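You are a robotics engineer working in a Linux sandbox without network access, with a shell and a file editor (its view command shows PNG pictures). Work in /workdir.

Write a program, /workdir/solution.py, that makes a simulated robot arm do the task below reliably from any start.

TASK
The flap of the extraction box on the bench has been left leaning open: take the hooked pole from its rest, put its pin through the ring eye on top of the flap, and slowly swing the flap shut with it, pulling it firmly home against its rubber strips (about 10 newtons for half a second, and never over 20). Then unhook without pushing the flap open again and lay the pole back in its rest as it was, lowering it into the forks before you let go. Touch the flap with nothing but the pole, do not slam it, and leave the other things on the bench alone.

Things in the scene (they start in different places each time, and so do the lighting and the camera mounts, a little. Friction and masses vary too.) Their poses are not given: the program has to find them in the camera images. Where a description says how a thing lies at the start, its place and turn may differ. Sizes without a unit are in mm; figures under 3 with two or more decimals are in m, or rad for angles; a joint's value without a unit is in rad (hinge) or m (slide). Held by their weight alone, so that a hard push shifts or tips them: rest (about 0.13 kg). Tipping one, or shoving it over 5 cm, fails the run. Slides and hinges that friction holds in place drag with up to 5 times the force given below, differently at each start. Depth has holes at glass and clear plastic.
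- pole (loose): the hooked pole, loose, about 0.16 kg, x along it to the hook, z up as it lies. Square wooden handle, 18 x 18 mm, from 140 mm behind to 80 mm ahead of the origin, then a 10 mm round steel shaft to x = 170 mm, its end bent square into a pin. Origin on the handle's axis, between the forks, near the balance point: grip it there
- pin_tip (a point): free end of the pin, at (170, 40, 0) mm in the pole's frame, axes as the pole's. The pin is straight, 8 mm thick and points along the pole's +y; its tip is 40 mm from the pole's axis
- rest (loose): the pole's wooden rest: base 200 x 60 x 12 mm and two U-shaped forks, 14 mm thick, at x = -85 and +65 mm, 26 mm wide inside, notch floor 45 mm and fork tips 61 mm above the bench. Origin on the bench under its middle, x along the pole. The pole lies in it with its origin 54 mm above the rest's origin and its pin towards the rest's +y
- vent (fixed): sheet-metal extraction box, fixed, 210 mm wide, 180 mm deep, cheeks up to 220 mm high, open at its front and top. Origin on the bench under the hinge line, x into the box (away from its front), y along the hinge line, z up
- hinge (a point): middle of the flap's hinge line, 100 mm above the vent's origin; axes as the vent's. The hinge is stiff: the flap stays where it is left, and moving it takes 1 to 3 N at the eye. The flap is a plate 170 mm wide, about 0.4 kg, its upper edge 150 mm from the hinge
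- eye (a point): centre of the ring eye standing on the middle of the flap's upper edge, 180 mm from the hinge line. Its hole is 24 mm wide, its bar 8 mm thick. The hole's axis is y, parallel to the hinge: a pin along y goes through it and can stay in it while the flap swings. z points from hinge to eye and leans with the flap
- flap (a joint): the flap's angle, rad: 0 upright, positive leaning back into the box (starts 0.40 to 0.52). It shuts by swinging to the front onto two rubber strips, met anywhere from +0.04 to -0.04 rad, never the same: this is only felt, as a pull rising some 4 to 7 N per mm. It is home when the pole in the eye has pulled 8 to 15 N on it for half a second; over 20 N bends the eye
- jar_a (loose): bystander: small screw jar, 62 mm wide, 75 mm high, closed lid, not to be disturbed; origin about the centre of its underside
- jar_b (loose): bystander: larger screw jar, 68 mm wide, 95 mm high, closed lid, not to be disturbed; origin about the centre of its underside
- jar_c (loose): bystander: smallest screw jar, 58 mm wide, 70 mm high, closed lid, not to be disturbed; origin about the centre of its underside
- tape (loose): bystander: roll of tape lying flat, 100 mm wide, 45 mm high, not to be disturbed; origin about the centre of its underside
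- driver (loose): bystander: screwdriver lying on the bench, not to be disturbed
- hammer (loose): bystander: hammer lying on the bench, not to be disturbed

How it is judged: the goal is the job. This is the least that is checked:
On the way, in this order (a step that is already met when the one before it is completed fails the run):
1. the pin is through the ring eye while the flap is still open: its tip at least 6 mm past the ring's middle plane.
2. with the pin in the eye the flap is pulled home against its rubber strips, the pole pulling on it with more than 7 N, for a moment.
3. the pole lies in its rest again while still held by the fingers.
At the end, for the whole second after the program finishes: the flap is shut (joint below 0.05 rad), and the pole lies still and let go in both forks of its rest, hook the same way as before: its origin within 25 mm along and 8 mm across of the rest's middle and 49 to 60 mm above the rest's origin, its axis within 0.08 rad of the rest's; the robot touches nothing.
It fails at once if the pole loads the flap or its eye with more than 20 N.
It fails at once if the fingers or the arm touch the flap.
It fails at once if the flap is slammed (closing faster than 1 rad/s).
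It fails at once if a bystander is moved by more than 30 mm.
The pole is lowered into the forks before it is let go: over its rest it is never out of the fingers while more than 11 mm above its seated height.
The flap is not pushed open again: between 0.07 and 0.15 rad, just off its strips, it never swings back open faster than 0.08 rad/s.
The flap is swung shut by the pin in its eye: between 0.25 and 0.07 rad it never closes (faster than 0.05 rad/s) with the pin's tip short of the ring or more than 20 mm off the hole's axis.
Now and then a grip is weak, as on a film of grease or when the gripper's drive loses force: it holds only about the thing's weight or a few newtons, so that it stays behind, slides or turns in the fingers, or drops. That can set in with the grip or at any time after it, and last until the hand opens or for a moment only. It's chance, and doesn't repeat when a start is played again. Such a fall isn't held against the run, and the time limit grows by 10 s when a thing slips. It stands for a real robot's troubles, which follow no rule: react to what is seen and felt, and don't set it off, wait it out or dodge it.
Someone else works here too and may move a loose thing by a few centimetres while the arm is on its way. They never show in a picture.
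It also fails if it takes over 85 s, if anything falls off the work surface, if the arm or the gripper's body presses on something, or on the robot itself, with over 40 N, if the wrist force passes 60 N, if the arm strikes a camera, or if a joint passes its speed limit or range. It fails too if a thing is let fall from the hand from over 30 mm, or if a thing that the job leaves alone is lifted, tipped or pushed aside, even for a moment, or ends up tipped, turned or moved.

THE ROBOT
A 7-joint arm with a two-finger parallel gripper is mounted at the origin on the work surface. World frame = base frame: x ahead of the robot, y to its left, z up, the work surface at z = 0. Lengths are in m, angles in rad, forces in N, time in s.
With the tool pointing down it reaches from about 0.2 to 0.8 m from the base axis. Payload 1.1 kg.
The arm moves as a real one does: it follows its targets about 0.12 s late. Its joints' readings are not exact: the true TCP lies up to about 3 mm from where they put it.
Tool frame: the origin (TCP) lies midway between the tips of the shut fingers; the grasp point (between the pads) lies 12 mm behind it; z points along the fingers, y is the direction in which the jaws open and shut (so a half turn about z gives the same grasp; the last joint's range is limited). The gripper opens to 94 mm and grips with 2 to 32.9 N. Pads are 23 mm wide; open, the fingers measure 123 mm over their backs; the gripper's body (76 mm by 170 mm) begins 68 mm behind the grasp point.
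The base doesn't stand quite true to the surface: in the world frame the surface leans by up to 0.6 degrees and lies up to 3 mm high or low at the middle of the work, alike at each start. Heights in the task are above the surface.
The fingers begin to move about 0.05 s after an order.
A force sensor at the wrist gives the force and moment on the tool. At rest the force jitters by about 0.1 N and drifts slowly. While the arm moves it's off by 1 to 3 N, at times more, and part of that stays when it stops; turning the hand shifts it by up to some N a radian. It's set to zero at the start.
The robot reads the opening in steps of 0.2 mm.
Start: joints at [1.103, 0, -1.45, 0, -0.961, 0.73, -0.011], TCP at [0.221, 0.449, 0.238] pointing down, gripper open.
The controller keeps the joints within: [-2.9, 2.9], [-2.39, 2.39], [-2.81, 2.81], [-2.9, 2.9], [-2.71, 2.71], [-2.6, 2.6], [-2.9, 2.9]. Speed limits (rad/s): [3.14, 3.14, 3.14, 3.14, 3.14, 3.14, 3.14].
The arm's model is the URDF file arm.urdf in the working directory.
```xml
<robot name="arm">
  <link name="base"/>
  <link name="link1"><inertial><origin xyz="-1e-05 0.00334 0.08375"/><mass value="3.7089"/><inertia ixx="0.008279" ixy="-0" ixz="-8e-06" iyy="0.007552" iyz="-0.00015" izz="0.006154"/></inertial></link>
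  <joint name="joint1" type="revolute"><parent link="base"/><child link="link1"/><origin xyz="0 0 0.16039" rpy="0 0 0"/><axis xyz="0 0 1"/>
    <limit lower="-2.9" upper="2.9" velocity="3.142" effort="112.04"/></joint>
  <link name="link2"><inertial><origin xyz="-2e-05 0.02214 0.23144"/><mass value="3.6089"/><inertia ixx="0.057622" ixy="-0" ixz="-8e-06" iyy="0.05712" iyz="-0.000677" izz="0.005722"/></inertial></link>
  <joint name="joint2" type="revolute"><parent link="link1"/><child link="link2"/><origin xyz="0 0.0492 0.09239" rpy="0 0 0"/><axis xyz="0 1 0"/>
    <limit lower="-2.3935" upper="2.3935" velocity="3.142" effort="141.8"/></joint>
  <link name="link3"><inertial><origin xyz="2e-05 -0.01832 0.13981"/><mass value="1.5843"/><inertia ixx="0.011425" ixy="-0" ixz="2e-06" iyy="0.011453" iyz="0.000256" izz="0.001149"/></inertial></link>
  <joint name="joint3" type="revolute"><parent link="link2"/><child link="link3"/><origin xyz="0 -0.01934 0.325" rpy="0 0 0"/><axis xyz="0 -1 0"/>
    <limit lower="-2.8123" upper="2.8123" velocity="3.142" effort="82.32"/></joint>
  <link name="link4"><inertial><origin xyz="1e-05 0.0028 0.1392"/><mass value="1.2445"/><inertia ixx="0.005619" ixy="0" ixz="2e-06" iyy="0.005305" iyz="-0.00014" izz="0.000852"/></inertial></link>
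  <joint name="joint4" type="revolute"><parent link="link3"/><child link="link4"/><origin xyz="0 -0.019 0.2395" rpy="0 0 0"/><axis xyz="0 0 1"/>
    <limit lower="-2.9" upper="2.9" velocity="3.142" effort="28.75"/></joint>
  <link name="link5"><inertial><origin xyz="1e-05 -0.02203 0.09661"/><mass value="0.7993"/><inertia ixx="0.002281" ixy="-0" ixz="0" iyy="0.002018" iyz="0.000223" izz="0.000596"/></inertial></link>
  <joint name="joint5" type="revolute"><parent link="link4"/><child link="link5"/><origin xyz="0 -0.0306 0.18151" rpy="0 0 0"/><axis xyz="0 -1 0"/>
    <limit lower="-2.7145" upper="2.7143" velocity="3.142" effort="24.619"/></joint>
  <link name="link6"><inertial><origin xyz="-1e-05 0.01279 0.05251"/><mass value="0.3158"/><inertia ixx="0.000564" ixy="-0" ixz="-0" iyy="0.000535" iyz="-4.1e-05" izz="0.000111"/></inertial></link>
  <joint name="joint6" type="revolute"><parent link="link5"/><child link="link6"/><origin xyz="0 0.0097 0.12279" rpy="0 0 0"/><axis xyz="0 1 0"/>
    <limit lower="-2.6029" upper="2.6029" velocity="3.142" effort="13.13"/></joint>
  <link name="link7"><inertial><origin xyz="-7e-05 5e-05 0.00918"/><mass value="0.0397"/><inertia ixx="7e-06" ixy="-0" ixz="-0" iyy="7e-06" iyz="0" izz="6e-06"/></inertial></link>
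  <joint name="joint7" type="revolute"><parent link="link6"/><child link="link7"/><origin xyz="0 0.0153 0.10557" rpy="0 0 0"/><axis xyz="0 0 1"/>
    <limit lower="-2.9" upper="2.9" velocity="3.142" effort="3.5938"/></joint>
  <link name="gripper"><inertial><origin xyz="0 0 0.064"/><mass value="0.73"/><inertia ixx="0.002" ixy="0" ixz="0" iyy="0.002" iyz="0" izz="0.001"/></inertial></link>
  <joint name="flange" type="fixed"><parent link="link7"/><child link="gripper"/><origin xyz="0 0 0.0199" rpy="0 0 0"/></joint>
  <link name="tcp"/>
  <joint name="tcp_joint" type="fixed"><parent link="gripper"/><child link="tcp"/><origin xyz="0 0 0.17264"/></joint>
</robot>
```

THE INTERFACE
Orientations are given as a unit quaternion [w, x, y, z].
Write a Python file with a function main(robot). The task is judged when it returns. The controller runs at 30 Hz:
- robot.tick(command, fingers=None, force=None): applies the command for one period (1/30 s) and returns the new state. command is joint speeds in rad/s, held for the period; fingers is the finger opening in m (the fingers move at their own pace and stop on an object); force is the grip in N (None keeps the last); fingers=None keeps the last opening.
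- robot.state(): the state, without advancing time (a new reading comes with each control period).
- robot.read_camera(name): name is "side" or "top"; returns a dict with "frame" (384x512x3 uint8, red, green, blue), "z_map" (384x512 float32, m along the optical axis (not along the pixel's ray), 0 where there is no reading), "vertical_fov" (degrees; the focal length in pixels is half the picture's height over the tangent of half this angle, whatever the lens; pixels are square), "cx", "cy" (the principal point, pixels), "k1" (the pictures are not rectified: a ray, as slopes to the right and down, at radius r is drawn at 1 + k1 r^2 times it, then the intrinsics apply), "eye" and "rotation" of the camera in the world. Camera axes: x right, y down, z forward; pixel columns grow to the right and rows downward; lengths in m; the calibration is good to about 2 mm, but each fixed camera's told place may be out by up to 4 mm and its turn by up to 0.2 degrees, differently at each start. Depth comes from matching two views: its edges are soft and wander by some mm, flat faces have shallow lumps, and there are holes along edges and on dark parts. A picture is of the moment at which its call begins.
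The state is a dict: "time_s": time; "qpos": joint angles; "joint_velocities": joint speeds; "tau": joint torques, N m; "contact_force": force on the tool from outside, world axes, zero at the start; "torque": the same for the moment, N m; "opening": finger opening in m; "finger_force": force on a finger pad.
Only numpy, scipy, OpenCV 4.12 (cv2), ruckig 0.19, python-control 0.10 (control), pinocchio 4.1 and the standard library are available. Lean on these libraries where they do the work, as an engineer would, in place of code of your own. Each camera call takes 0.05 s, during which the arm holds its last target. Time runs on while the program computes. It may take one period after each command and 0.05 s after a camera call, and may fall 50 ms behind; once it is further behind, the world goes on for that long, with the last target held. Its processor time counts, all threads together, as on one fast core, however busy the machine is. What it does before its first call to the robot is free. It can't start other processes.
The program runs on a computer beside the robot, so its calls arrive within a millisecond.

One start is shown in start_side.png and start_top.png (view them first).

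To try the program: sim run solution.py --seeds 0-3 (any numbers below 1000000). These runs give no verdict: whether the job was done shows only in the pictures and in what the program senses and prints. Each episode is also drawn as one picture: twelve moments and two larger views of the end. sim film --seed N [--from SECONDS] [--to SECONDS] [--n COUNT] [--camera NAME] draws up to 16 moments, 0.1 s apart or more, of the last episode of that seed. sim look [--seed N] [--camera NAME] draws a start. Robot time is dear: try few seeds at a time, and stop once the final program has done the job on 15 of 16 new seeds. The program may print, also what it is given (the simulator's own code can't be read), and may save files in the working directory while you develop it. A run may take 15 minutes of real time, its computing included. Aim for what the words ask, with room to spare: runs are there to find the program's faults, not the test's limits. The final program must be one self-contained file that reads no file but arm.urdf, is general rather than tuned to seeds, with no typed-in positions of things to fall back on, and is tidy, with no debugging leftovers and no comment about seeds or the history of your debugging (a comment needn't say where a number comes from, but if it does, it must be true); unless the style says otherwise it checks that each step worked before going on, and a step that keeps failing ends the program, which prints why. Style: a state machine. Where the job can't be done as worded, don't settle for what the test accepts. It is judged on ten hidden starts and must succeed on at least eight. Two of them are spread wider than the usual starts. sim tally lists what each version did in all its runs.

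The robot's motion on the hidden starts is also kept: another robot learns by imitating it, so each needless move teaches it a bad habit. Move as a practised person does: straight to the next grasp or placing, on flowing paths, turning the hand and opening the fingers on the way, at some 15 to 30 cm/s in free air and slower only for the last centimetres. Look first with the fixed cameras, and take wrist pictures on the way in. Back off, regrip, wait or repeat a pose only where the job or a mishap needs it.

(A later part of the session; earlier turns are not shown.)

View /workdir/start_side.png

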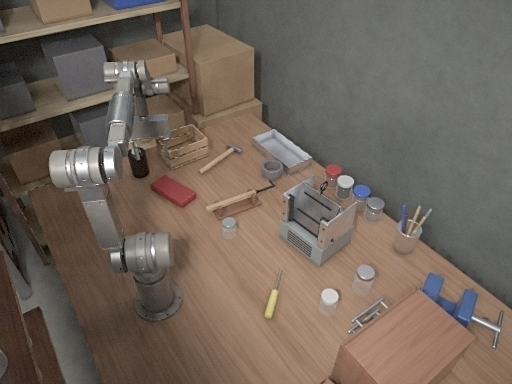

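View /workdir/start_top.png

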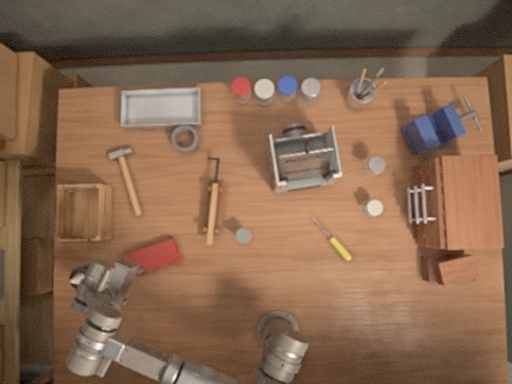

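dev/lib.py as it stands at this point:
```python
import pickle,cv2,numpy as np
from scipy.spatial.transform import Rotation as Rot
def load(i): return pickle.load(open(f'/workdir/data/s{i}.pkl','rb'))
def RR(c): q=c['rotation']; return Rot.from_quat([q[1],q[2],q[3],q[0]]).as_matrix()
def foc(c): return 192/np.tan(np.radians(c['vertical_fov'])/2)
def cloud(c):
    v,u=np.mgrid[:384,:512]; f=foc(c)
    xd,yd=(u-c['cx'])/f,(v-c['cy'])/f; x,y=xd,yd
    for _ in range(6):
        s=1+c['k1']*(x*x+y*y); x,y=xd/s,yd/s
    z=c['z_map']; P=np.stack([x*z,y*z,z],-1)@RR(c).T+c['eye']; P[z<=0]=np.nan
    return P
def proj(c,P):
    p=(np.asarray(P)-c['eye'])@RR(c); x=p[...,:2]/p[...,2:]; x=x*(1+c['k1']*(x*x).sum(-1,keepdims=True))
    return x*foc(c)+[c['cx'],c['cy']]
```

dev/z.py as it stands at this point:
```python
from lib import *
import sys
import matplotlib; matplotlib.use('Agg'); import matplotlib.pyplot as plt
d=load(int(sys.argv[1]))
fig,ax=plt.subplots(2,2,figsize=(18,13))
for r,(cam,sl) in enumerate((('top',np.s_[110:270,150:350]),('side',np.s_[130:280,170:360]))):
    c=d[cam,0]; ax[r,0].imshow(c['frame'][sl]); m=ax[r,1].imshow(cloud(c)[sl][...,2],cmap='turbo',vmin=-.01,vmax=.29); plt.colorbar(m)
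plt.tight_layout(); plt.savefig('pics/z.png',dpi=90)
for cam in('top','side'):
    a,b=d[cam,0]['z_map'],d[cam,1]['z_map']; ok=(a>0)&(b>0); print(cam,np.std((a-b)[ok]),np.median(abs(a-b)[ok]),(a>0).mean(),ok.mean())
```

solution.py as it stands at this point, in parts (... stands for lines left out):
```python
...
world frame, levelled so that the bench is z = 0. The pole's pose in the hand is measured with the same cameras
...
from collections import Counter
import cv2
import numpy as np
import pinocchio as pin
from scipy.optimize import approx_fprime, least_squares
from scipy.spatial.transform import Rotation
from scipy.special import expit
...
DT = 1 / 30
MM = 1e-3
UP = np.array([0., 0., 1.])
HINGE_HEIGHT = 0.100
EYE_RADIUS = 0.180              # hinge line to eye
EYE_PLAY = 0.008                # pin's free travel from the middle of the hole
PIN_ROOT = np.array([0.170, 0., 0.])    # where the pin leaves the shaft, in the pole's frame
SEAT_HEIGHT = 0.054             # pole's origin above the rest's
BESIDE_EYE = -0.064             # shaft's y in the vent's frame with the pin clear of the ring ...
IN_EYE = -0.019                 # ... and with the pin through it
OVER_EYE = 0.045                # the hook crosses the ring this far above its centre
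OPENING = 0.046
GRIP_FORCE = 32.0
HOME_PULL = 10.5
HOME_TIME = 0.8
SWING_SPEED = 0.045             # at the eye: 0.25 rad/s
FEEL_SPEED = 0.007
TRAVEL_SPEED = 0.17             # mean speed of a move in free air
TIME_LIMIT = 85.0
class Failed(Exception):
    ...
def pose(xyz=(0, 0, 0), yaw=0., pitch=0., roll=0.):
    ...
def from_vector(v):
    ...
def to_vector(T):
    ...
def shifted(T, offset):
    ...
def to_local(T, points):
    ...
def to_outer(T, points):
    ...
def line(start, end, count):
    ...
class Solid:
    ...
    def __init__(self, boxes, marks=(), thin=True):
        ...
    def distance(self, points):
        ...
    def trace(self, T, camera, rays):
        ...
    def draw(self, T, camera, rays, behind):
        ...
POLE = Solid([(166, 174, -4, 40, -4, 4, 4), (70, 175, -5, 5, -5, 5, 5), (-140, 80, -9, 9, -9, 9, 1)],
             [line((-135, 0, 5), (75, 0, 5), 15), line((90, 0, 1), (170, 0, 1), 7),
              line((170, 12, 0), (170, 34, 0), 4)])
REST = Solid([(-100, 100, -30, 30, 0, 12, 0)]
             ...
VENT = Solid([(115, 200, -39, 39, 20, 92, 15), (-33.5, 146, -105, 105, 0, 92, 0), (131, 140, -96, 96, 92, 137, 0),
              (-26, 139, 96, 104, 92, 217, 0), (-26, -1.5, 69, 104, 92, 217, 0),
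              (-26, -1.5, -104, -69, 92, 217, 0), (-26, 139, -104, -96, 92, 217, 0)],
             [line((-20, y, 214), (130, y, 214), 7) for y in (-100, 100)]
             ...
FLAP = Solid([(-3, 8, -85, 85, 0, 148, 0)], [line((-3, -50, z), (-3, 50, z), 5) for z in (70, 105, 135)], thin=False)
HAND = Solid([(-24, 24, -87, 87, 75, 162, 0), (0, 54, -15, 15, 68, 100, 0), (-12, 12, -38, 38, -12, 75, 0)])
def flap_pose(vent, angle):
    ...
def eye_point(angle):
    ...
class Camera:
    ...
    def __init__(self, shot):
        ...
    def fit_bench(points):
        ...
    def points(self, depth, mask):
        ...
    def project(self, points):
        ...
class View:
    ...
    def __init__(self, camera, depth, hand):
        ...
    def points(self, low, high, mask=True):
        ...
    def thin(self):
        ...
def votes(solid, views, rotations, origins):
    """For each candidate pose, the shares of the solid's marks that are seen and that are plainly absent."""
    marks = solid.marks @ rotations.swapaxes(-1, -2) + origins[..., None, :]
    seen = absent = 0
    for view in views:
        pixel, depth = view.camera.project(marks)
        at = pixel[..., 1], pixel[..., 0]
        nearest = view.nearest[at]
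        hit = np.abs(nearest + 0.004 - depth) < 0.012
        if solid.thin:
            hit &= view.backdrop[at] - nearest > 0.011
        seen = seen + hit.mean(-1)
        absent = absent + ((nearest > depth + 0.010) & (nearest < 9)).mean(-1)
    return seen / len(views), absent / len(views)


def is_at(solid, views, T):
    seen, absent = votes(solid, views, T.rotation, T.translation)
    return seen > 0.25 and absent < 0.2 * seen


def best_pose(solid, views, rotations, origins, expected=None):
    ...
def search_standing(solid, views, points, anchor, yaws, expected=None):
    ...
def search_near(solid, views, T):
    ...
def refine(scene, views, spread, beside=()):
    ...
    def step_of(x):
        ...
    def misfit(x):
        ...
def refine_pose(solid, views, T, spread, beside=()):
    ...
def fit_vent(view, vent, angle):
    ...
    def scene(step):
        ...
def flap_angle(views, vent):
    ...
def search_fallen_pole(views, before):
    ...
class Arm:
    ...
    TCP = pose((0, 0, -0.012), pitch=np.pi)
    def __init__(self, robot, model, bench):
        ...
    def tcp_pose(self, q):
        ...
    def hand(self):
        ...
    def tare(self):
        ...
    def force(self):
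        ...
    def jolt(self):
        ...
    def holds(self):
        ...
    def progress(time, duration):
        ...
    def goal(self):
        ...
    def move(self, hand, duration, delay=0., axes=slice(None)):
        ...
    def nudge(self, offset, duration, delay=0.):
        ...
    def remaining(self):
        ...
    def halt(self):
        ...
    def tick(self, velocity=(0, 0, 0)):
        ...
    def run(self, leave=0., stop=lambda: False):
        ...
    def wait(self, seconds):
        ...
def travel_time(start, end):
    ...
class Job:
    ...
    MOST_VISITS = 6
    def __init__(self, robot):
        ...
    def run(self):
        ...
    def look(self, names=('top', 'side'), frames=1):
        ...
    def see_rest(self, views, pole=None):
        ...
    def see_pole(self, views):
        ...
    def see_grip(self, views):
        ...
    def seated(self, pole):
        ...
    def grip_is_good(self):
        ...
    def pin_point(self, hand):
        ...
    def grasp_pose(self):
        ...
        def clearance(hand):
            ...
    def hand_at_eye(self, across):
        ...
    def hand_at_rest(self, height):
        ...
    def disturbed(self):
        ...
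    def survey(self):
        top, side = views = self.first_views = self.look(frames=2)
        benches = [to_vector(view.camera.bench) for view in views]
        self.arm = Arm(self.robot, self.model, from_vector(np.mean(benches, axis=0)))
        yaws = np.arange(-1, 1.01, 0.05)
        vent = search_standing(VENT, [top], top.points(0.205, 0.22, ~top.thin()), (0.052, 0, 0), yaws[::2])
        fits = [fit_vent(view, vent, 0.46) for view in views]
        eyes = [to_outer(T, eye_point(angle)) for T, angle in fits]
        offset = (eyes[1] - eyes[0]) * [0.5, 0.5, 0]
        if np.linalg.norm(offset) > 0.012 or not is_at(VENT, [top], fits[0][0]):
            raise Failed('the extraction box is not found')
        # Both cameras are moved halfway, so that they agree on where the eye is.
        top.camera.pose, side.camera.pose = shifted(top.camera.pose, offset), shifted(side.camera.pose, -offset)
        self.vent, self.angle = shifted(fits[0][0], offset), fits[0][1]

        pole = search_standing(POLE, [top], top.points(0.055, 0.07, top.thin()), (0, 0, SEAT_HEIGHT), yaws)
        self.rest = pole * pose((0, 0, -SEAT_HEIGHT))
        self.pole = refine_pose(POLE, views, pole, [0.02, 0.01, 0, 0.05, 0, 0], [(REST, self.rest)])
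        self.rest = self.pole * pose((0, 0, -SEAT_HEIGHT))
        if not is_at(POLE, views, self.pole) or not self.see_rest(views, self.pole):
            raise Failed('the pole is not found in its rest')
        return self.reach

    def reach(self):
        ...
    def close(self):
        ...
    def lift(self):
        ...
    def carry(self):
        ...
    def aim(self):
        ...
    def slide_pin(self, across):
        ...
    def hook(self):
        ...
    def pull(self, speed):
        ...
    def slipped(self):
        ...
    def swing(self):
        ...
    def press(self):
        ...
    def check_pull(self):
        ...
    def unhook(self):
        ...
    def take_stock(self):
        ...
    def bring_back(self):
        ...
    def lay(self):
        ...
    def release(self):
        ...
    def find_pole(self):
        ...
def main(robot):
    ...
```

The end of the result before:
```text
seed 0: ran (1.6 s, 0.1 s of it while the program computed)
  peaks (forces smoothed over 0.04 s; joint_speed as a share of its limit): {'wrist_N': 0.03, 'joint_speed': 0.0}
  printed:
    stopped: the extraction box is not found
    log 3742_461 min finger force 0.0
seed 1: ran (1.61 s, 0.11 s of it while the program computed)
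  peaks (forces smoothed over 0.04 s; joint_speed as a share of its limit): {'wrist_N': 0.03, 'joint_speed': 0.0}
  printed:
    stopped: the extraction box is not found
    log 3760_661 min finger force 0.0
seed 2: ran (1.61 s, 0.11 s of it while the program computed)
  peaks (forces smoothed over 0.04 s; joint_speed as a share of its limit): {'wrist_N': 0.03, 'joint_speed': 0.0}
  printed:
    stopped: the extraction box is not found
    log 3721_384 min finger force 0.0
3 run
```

```bash
cd /workdir; cat > dev/t3.py <<'E'
import sys; sys.path.insert(0,'/workdir')
import solution as S
from solution import *
from lib import load
import time
np.set_printoptions(suppress=True,precision=1,linewidth=200)
class Fake:
    def __init__(s,d): s.d=d; s.k=Counter()
    def state(s): return s.d['state']
    def read_camera(s,n): s.k[n]+=1; return s.d[n,(s.k[n]-1)%3]
o=S.is_at
def ia(solid,views,T): print(np.array(votes(solid,views,T.rotation,T.translation))*100,end=' '); return o(solid,views,T)
S.is_at=ia
for i in range(16):
    j=Job(Fake(load(i))); t=time.time()
    try: j.survey(); t=time.time()-t; print(to_vector(j.vent)[[0,1,3]]*1e3,round(j.angle,3),round(flap_angle(j.first_views,j.vent),3),to_vector(j.pole)[:4]*1e3,to_vector(j.rest.actInv(j.pole))[:4]*1e3,round(to_vector(j.grasp_pose())[4],2),round(t,2))
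    except Failed as e: print(e)
E
OMP_NUM_THREADS=1 python3 dev/t3.py
```

```text
the extraction box is not found
the extraction box is not found
the extraction box is not found
the extraction box is not found
the extraction box is not found
the extraction box is not found
the extraction box is not found
the extraction box is not found
the extraction box is not found
the extraction box is not found
the extraction box is not found
the extraction box is not found
[100.   0.] [92.3  5.8] [81.2  3.1] [87.5  0. ] [ 586.2 -208.  -172.6] 0.459 0.454 [394.3 248.8  54.  121.2] [ 6.8  0.4 54.   0.8] -0.3 0.19
the extraction box is not found
the extraction box is not found
the extraction box is not found
```

```bash
cd /workdir; sed -i 's/top.points(0.205, 0.22, ~top.thin())/top.points(0.205, 0.22)/' solution.py; OMP_NUM_THREADS=1 python3 dev/t3.py
```

```text
[80.8 15.4] [88.5  9.6] [71.9 15.6] [93.8  0. ] [ 515.7  -37.1 -235.5] 0.478 0.477 [430.2 319.5  54.  266.1] [-9.   0.1 54.  -4.2] -0.3 0.21
[96.2  3.8] [88.5  5.8] [75.   9.4] [90.6  0. ] [606.8 -59.4 229. ] 0.476 0.474 [416.9 195.4  54.  -13. ] [ 7.6 -0.2 54.  13.8] -0.3 0.17
[92.3  3.8] [92.3  5.8] [87.5  0. ] [84.4  0. ] [ 590.6 -156.5 -210.1] 0.515 0.513 [451.2 243.6  54.   34.5] [ 7.3 -0.2 54.  -5. ] -0.3 0.17
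[73.1 26.9] the extraction box is not found
[84.6 15.4] [94.2  5.8] [84.4  0. ] [87.5  0. ] [ 499.4  -64.4 -203.5] 0.451 0.446 [469.8 215.8  54.   38. ] [ 3.1  0.3 54.   0.9] -0.3 0.17
[84.6  7.7] [88.5  3.8] [34.4 53.1] [90.6  0. ] [ 608.3   41.7 -110.4] 0.421 0.419 [446.6 208.   54.   48.1] [13.1  0.6 54.   3.5] -0.3 0.17
[76.9 23.1] the extraction box is not found
[73.1 19.2] the extraction box is not found
[76.9 23.1] the extraction box is not found
[76.9 19.2] the extraction box is not found
[100.   0.] [90.4  7.7] [93.8  0. ] [87.5  0. ] [ 496.4 -190.4 -234. ] 0.525 0.523 [410.4 154.   54.  167.6] [-4.9  0.6 54.  -2.7] -0.3 0.15
[80.8 19.2] the extraction box is not found
[100.   0.] [92.3  5.8] [81.2  3.1] [87.5  0. ] [ 586.2 -208.  -172.8] 0.459 0.454 [394.3 248.8  54.  121.2] [ 6.8  0.4 54.   0.7] -0.3 0.16
[92.3  0. ] [88.5  9.6] [87.5  0. ] [87.5  0. ] [ 513.  -165.9  184.8] 0.468 0.468 [384.4 225.5  54.  158.7] [ 7.1 -0.3 54.  -5.5] -0.3 0.17
[76.9 11.5] [96.2  1.9] [84.4  0. ] [84.4  0. ] [ 540.2   -7.5 -115.6] 0.526 0.527 [ 419.9  269.8   54.  -147.3] [-2.2 -0.3 54.  -0.1] -0.3 0.18
[88.5 11.5] [92.3  3.8] [46.9 40.6] [84.4  0. ] [ 612.5  -50.1 -221.1] 0.467 0.46 [417.3 192.2  54.  110.5] [11.1 -1.  54.  -3.8] -0.3 0.2
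```

```bash
cd /workdir; sed -i 's/not is_at(VENT, \[top\], fits\[0\]\[0\])/not is_at(FLAP, [top], flap_pose(*fits[0]))/' solution.py; OMP_NUM_THREADS=1 python3 dev/t3.py; python3 dev/mk.py; sim run dev/run.py --seeds 0-2
```

```text
[100.   0.] [88.5  9.6] [71.9 15.6] [93.8  0. ] [ 515.7  -37.1 -235.5] 0.478 0.477 [430.2 319.5  54.  266.1] [-9.   0.1 54.  -4.2] -0.3 0.22
[100.   0.] [88.5  5.8] [75.   9.4] [90.6  0. ] [606.8 -59.4 229. ] 0.476 0.474 [416.9 195.4  54.  -13. ] [ 7.6 -0.2 54.  13.8] -0.3 0.18
[100.   0.] [92.3  5.8] [87.5  0. ] [84.4  0. ] [ 590.6 -156.5 -210.1] 0.515 0.513 [451.2 243.6  54.   34.5] [ 7.3 -0.2 54.  -5. ] -0.3 0.18
[100.   0.] [86.5 11.5] [87.5  0. ] [87.5  0. ] [589.6 -59.9  50.5] 0.497 0.493 [483.4 202.8  54.   41.2] [ 2.2 -0.3 54.  11.6] -0.3 0.18
[100.   0.] [94.2  5.8] [84.4  0. ] [87.5  0. ] [ 499.4  -64.4 -203.5] 0.451 0.446 [469.8 215.8  54.   38. ] [ 3.1  0.3 54.   0.9] -0.3 0.17
[100.   0.] [88.5  3.8] [34.4 53.1] [90.6  0. ] [ 608.3   41.7 -110.4] 0.421 0.419 [446.6 208.   54.   48.1] [13.1  0.6 54.   3.5] -0.3 0.17
[100.   0.] [73.1  0. ] [21.9 46.9] [78.1  0. ] [550. -39. -65.] 0.501 0.499 [ 527.3  136.3   54.  -191.8] [11.5 -0.2 54.  -5.1] -0.3 0.2
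[100.   0.] [80.8  0. ] [84.4  0. ] [78.1  0. ] [554.2 -16.9 141.1] 0.425 0.425 [499.6 210.5  54.  -99.9] [-5.1  0.9 54.   0.1] -0.3 0.18
[100.   0.] [94.2  3.8] [90.6  0. ] [90.6  0. ] [ 572.  -100.3 -132.1] 0.509 0.507 [500.6 165.   54.  -60.4] [-1.7  0.5 54.  -1.5] -0.3 0.18
[100.   0.] [90.4  7.7] [84.4  3.1] [87.5  0. ] [540.6 -45.8 144.8] 0.421 0.424 [ 384.6  251.6   54.  -197.4] [ 5.7  0.1 54.  -3. ] -0.3 0.18
[100.   0.] [90.4  7.7] [93.8  0. ] [87.5  0. ] [ 496.4 -190.4 -234. ] 0.525 0.523 [410.4 154.   54.  167.6] [-4.9  0.6 54.  -2.7] -0.3 0.16
[100.   0.] [86.5 11.5] [84.4  3.1] [90.6  0. ] [ 565.5  -83.1 -162.1] 0.523 0.521 [ 377.1  268.4   54.  -139.8] [-4.8  0.2 54.  12.6] -0.3 0.17
[100.   0.] [92.3  5.8] [81.2  3.1] [87.5  0. ] [ 586.2 -208.  -172.8] 0.459 0.454 [394.3 248.8  54.  121.2] [ 6.8  0.4 54.   0.7] -0.3 0.17
[100.   0.] [88.5  9.6] [87.5  0. ] [87.5  0. ] [ 513.  -165.9  184.8] 0.468 0.468 [384.4 225.5  54.  158.7] [ 7.1 -0.3 54.  -5.5] -0.3 0.17
[100.   0.] [96.2  1.9] [84.4  0. ] [84.4  0. ] [ 540.2   -7.5 -115.6] 0.526 0.527 [ 419.9  269.8   54.  -147.3] [-2.2 -0.3 54.  -0.1] -0.3 0.17
[100.   0.] [92.3  3.8] [46.9 40.6] [84.4  0. ] [ 612.5  -50.1 -221.1] 0.467 0.46 [417.3 192.2  54.  110.5] [11.1 -1.  54.  -3.8] -0.3 0.19
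seed 0: ran (23.39 s, 0.24 s of it while the program computed)
  peaks (forces smoothed over 0.04 s; joint_speed as a share of its limit): {'wrist_N': 43.9, 'joint_speed': 0.27}
  printed:
      0.4 survey vent [ 516.1  -37.5 -234.9] 0.475 pole [430.5 319.2  54.  268. ] in rest [-9.3 -0.2 54.  -2.3]
      3.0 reach pole [429.7 319.7  53.8 265.5  -0.    0. ]
    the pole is no longer in the hand
      6.8 aim dgrip [0. 0. 0. 0. 0.] flap 0.475 F [ 5.4 -6.5  0.3]
      7.9 find_pole pole [477.5 331.1   4.7 186.8  -0.    0. ]
     10.6 reach pole [477.5 331.1   4.7 186.8  -0.    0. ]
     11.7 find_pole pole [497.  327.3   1.4 -28.7   0.    0. ]
     12.8 reach pole [489.  316.1   3.4 227.8  -0.    0. ]
     13.9 find_pole pole [484.6 320.4   3.1 316.6  -0.    0. ]
     15.5 reach pole [481.7 328.2   4.  303.   -0.    0. ]
     16.6 find_pole pole [474.1 340.4   5.4 350.   -0.    0. ]
     18.1 reach pole [471.  349.4   5.7 340.   -0.    0. ]
     19.2 find_pole pole [470.5 350.1   6.1 341.7  -0.    0. ]
     20.9 reach pole [477.6 323.1   4.1 338.7  -0.    0. ]
     22.0 find_pole pole [481.5 319.    3.1 328.9  -0.    0. ]
    stopped: the step "reach" keeps failing
    log 3742_461 min finger force 32.0
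seed 1: ran (24.25 s, 0.32 s of it while the program computed)
  peaks (forces smoothed over 0.04 s; joint_speed as a share of its limit): {'wrist_N': 2.83, 'joint_speed': 0.5}
  printed:
      0.4 survey vent [606.6 -59.5 228.9] 0.478 pole [416.4 195.4  54.  -14.1] in rest [ 7.  -0.2 54.  10.2]
      3.4 reach pole [415.8 195.2  54.8 -12.9   0.    0. ]
    the pole is no longer in the hand
      7.0 aim dgrip [0. 0. 0. 0. 0.] flap 0.478 F [-4.6 -0.8 -2.4]
      8.2 find_pole pole [  409.3  -121.7     6.1 -1754.6   -61.8    -0.1]
     11.7 reach pole [  408.2  -123.      7.6 -1754.3   -61.8    -0.1]
    the pole stayed behind
     15.0 find_pole pole [  417.5  -124.8     7.6 -1909.4     0.      0. ]
     16.7 reach pole [  417.8  -124.2     7.1 -1908.5     0.      0. ]
    the pole stayed behind
     20.0 find_pole pole [  413.7  -123.7     6.8 -1883.3     0.      0. ]
     21.7 reach pole [  411.8  -127.4     8.  -1871.6     0.      0. ]
    stopped: the step "lift" keeps failing
    log 3760_661 min finger force 16.4
seed 2: ran (28.13 s, 0.22 s of it while the program computed)
  peaks (forces smoothed over 0.04 s; joint_speed as a share of its limit): {'wrist_N': 11.97, 'joint_speed': 0.3}
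  printed:
      0.4 survey vent [ 499.   -64.2 -203.9] 0.450 pole [470.2 215.8  54.   38.8] in rest [ 3.8  0.  54.   1.4]
      3.5 reach pole [470.6 216.6  52.6  36.3  -0.    0. ]
      7.0 aim dgrip [  0.6   1.3  -1.    2.3 -16.6] flap 0.450 F [0.1 0.  0.3]
      8.4 hook maxF 1.3 drag 0.0 pin [ 78.5 -18.9 263.6] F [-0.3  0.   0.5]
     10.8 swing maxF 6.9 drag 5.7 pin [  4.  -19.1 280.6] F [ 5.7  0.4 -1.1]
    flap pulled home with 9.8 N
     13.5 press maxF 11.7 drag 5.7 pin [ -8.5 -19.1 280.2] F [ 9.8  0.  -0. ]
     15.5 unhook dgrip [-0.8  1.6 -1.4  4.7  5.4] flap 0.015 F [-0.2  0.1  0.6]
     18.4 bring_back 
    the pole is no longer in the hand
     18.6 lay dgrip [-0.8  1.6 -1.4  4.7  5.4] flap 0.015 F [-0.   0.   0.5] in rest [ 1.1  0.5 85.9 -0.6]
     19.7 find_pole pole [467.7 217.9  52.1  12.1  -0.    0. ]
     21.1 reach pole [466.3 218.   52.9   9.3  -0.    0. ]
     23.6 bring_back 
     25.6 lay dgrip [ 0.4  0.8 -0.1 -9.2 -8.7] flap 0.014 F [-3.5 -1.1 11.2] in rest [ 1.9  0.9 52.7  0.5]
    done: the flap is shut and the pole is back in its rest
     26.8 release rest [466.1 216.5  33.8] in rest [ 3.1  1.6 53.1  1.1]
    log 3721_384 min finger force 32.0
seed 0 drawn, picture: /workdir/pics/film_25_0.png
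seed 1 drawn, picture: /workdir/pics/film_25_1.png
seed 2 drawn, picture: /workdir/pics/film_25_2.png
3 run
```

```bash
cd /workdir; cat > dev/rp.py <<'E'
import sys; sys.path.insert(0,'/workdir')
import solution as S
from solution import *
import pickle,time
import matplotlib; matplotlib.use('Agg'); import matplotlib.pyplot as plt
np.set_printoptions(suppress=True,precision=1,linewidth=200)
class Fake:
    def __init__(s,key): s.d=pickle.load(open(f'/workdir/data/r{key}.pkl','rb')); s.i=0
    def state(s): return dict(s.d['log'][0],opening=.018)
    def read_camera(s,n):
        x=s.d['shots'][s.i]; assert x[1]==n; s.i+=1; return x[2]
def setup(key):
    f=Fake(key); j=Job(f); j.survey(); j.grip=j.first_grip=j.grasp_pose().actInv(j.pole); return f,j
def views_at(f,j,tag,nth=0):
    sh=f.d['shots']; st=[i for i in range(len(sh)) if sh[i][0]==tag and sh[i][1]=='top' and (sh[i-1][0]!=tag or sh[i-1][1]!='top')]
    f.i=i=st[nth]; fr=2 if i+1<len(sh) and sh[i+1][1]=='top' and sh[i+1][0]==tag else 1; names=('top','side') if i+fr<len(sh) and sh[i+fr][1]=='side' else('top',)
    vs=j.look(names,fr)
    for v in vs: v.hand=from_vector(sh[i][3]); v.frame=sh[i if v is vs[0] else i+fr][2]['frame']
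    return vs
def show(ax,vs,solid,T,r=60):
    for a,v in zip(np.reshape(ax,(-1,2)),vs):
        p,_=v.camera.project(to_outer(T,solid.marks)); c=p.mean(0)
        a[0].imshow(v.frame); a[1].imshow(np.where(v.depth>0,v.backdrop-v.depth,np.nan),vmin=0,vmax=.08)
        for b in a: b.set_xlim(c[0]-r,c[0]+r); b.set_ylim(c[1]+r,c[1]-r); b.plot(*p.T,'r.',ms=4)
if __name__=='__main__':
    o=S.is_at; last=[None]
    def ia(solid,views,T): last[0]=T; print([np.array(votes(solid,[v],T.rotation,T.translation))*100 for v in views]); return o(solid,views,T)
    fig,ax=plt.subplots(len(sys.argv)-1,4,figsize=(20,5*(len(sys.argv)-1)),squeeze=False)
    for a,arg in zip(ax,sys.argv[1:]):
        key,tag,*n=arg.split(':'); S.is_at=o; f,j=setup(key); S.is_at=ia; vs=views_at(f,j,tag,int(n[0]) if n else 0); t=time.time(); print(j.see_grip(vs),time.time()-t); print(to_vector((vs[0].hand*j.first_grip).actInv(last[0]))*1e3); show(a[:2*len(vs)],vs,POLE,last[0])
    plt.tight_layout(); plt.savefig('pics/z.png',dpi=85)
E
OMP_NUM_THREADS=1 python3 dev/rp.py 3742_461:aim 3760_661:aim 3721_384:lay
```

View /workdir/pics/z.png

```text
[array([57.7,  3.8]), array([57.7, 19.2])]
False 0.03105306625366211
[-0.4  1.  -1.3 -4.6 -5.7 -0.2]
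[array([50. ,  3.8]), array([42.3, 15.4])]
False 0.026026010513305664
[ 4.4  2.9 -4.7 -2.6 -8.  -0.1]
[array([38.5,  7.7]), array([53.8, 15.4])]
False 0.0213470458984375
[-1.8  0.3 -1.5 -4.2 -6.3 -0.2]
```

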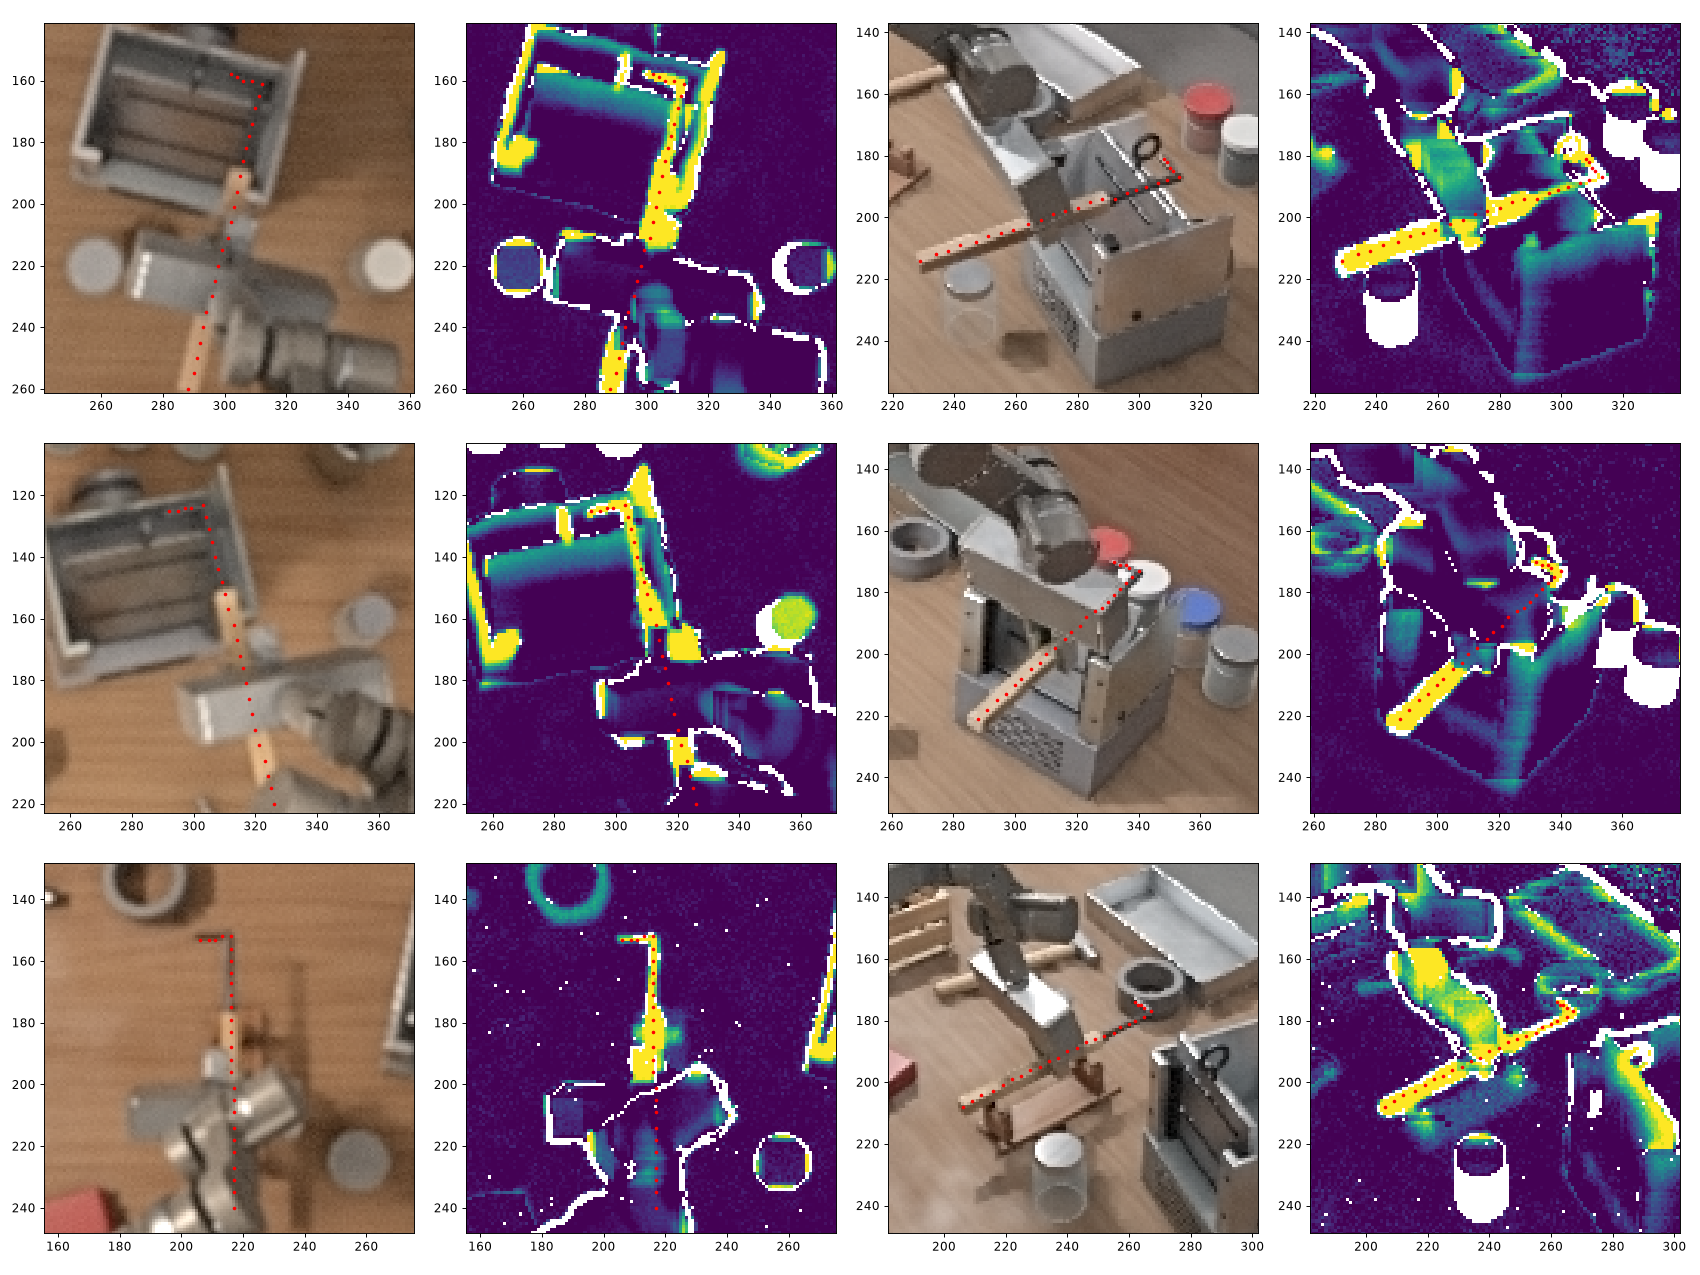

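```bash
cd /workdir; python3 - <<'E'
s=open('solution.py').read()
s=s.replace("""        absent = absent + ((nearest > depth + 0.010) & (nearest < 9)).mean(-1)""","""        blurred = 0.010 + 0.35 * np.maximum(view.backdrop[at] - depth, 0)   # thin parts blend with what is behind
        absent = absent + ((nearest > depth + blurred) & (nearest < 9)).mean(-1)""")
s=s.replace("seen > 0.25 and absent < 0.2 * seen","seen > 0.22 and absent < 0.3 * seen")
open('solution.py','w').write(s)
E
OMP_NUM_THREADS=1 python3 dev/rp.py 3742_461:aim 3760_661:aim 3721_384:lay
cat > dev/f.py <<'E'
from rp import *
fig,ax=plt.subplots(len(sys.argv)-1,4,figsize=(20,5*(len(sys.argv)-1)),squeeze=False)
for a,arg in zip(ax,sys.argv[1:]):
    key,tag,n=arg.split(':'); f,j=setup(key); vs=views_at(f,j,tag,int(n)); t=time.time(); T=search_fallen_pole(vs,j.first_views); print(time.time()-t)
    if T is not None: print(to_vector(T)*1e3,votes(POLE,vs,T.rotation,T.translation))
    show(a,vs,POLE,T if T is not None else vs[0].hand,70)
plt.tight_layout(); plt.savefig('pics/z.png',dpi=85)
E
OMP_NUM_THREADS=1 python3 dev/f.py 3742_461:find_pole:0 3760_661:find_pole:0 3760_661:lift:1
```

View /workdir/pics/z.png

View /workdir/pics/film_25_1.png

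```text
[array([57.7,  0. ]), array([57.7,  0. ])]
True 0.02530360221862793
[-0.4  1.  -1.3 -4.6 -5.7 -0.2]
[array([50.,  0.]), array([42.3,  0. ])]
True 0.027278900146484375
[ 4.4  2.9 -4.6 -2.5 -7.9 -0.1]
[array([38.5,  0. ]), array([53.8,  0. ])]
True 0.02241826057434082
[-1.9  0.3 -1.4 -4.5 -6.3 -0.2]
0.1520090103149414
[  338.8   -48.9     4.3 -2993.6   -84.3    -4.9] (np.float64(0.5384615384615384), np.float64(0.0))
0.156203031539917
[  410.4  -117.5     5.8 -1757.6   -64.7    -0. ] (np.float64(0.6153846153846154), np.float64(0.0))
Traceback (most recent call last):
  File "/workdir/dev/f.py", line 4, in <module>
    key,tag,n=arg.split(':'); f,j=setup(key); vs=views_at(f,j,tag,int(n)); t=time.time(); T=search_fallen_pole(vs,j.first_views); print(time.time()-t)
                                                 ~~~~~~~~^^^^^^^^^^^^^^^^
  File "/workdir/dev/rp.py", line 17, in views_at
    vs=j.look(names,fr)
  File "/workdir/solution.py", line 480, in look
    shots = [self.robot.read_camera(name) for _ in range(frames)]
             ~~~~~~~~~~~~~~~~~~~~~~^^^^^^
  File "/workdir/dev/rp.py", line 11, in read_camera
    x=s.d['shots'][s.i]; assert x[1]==n; s.i+=1; return x[2]
                                ^^^^^^^
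AssertionError
```

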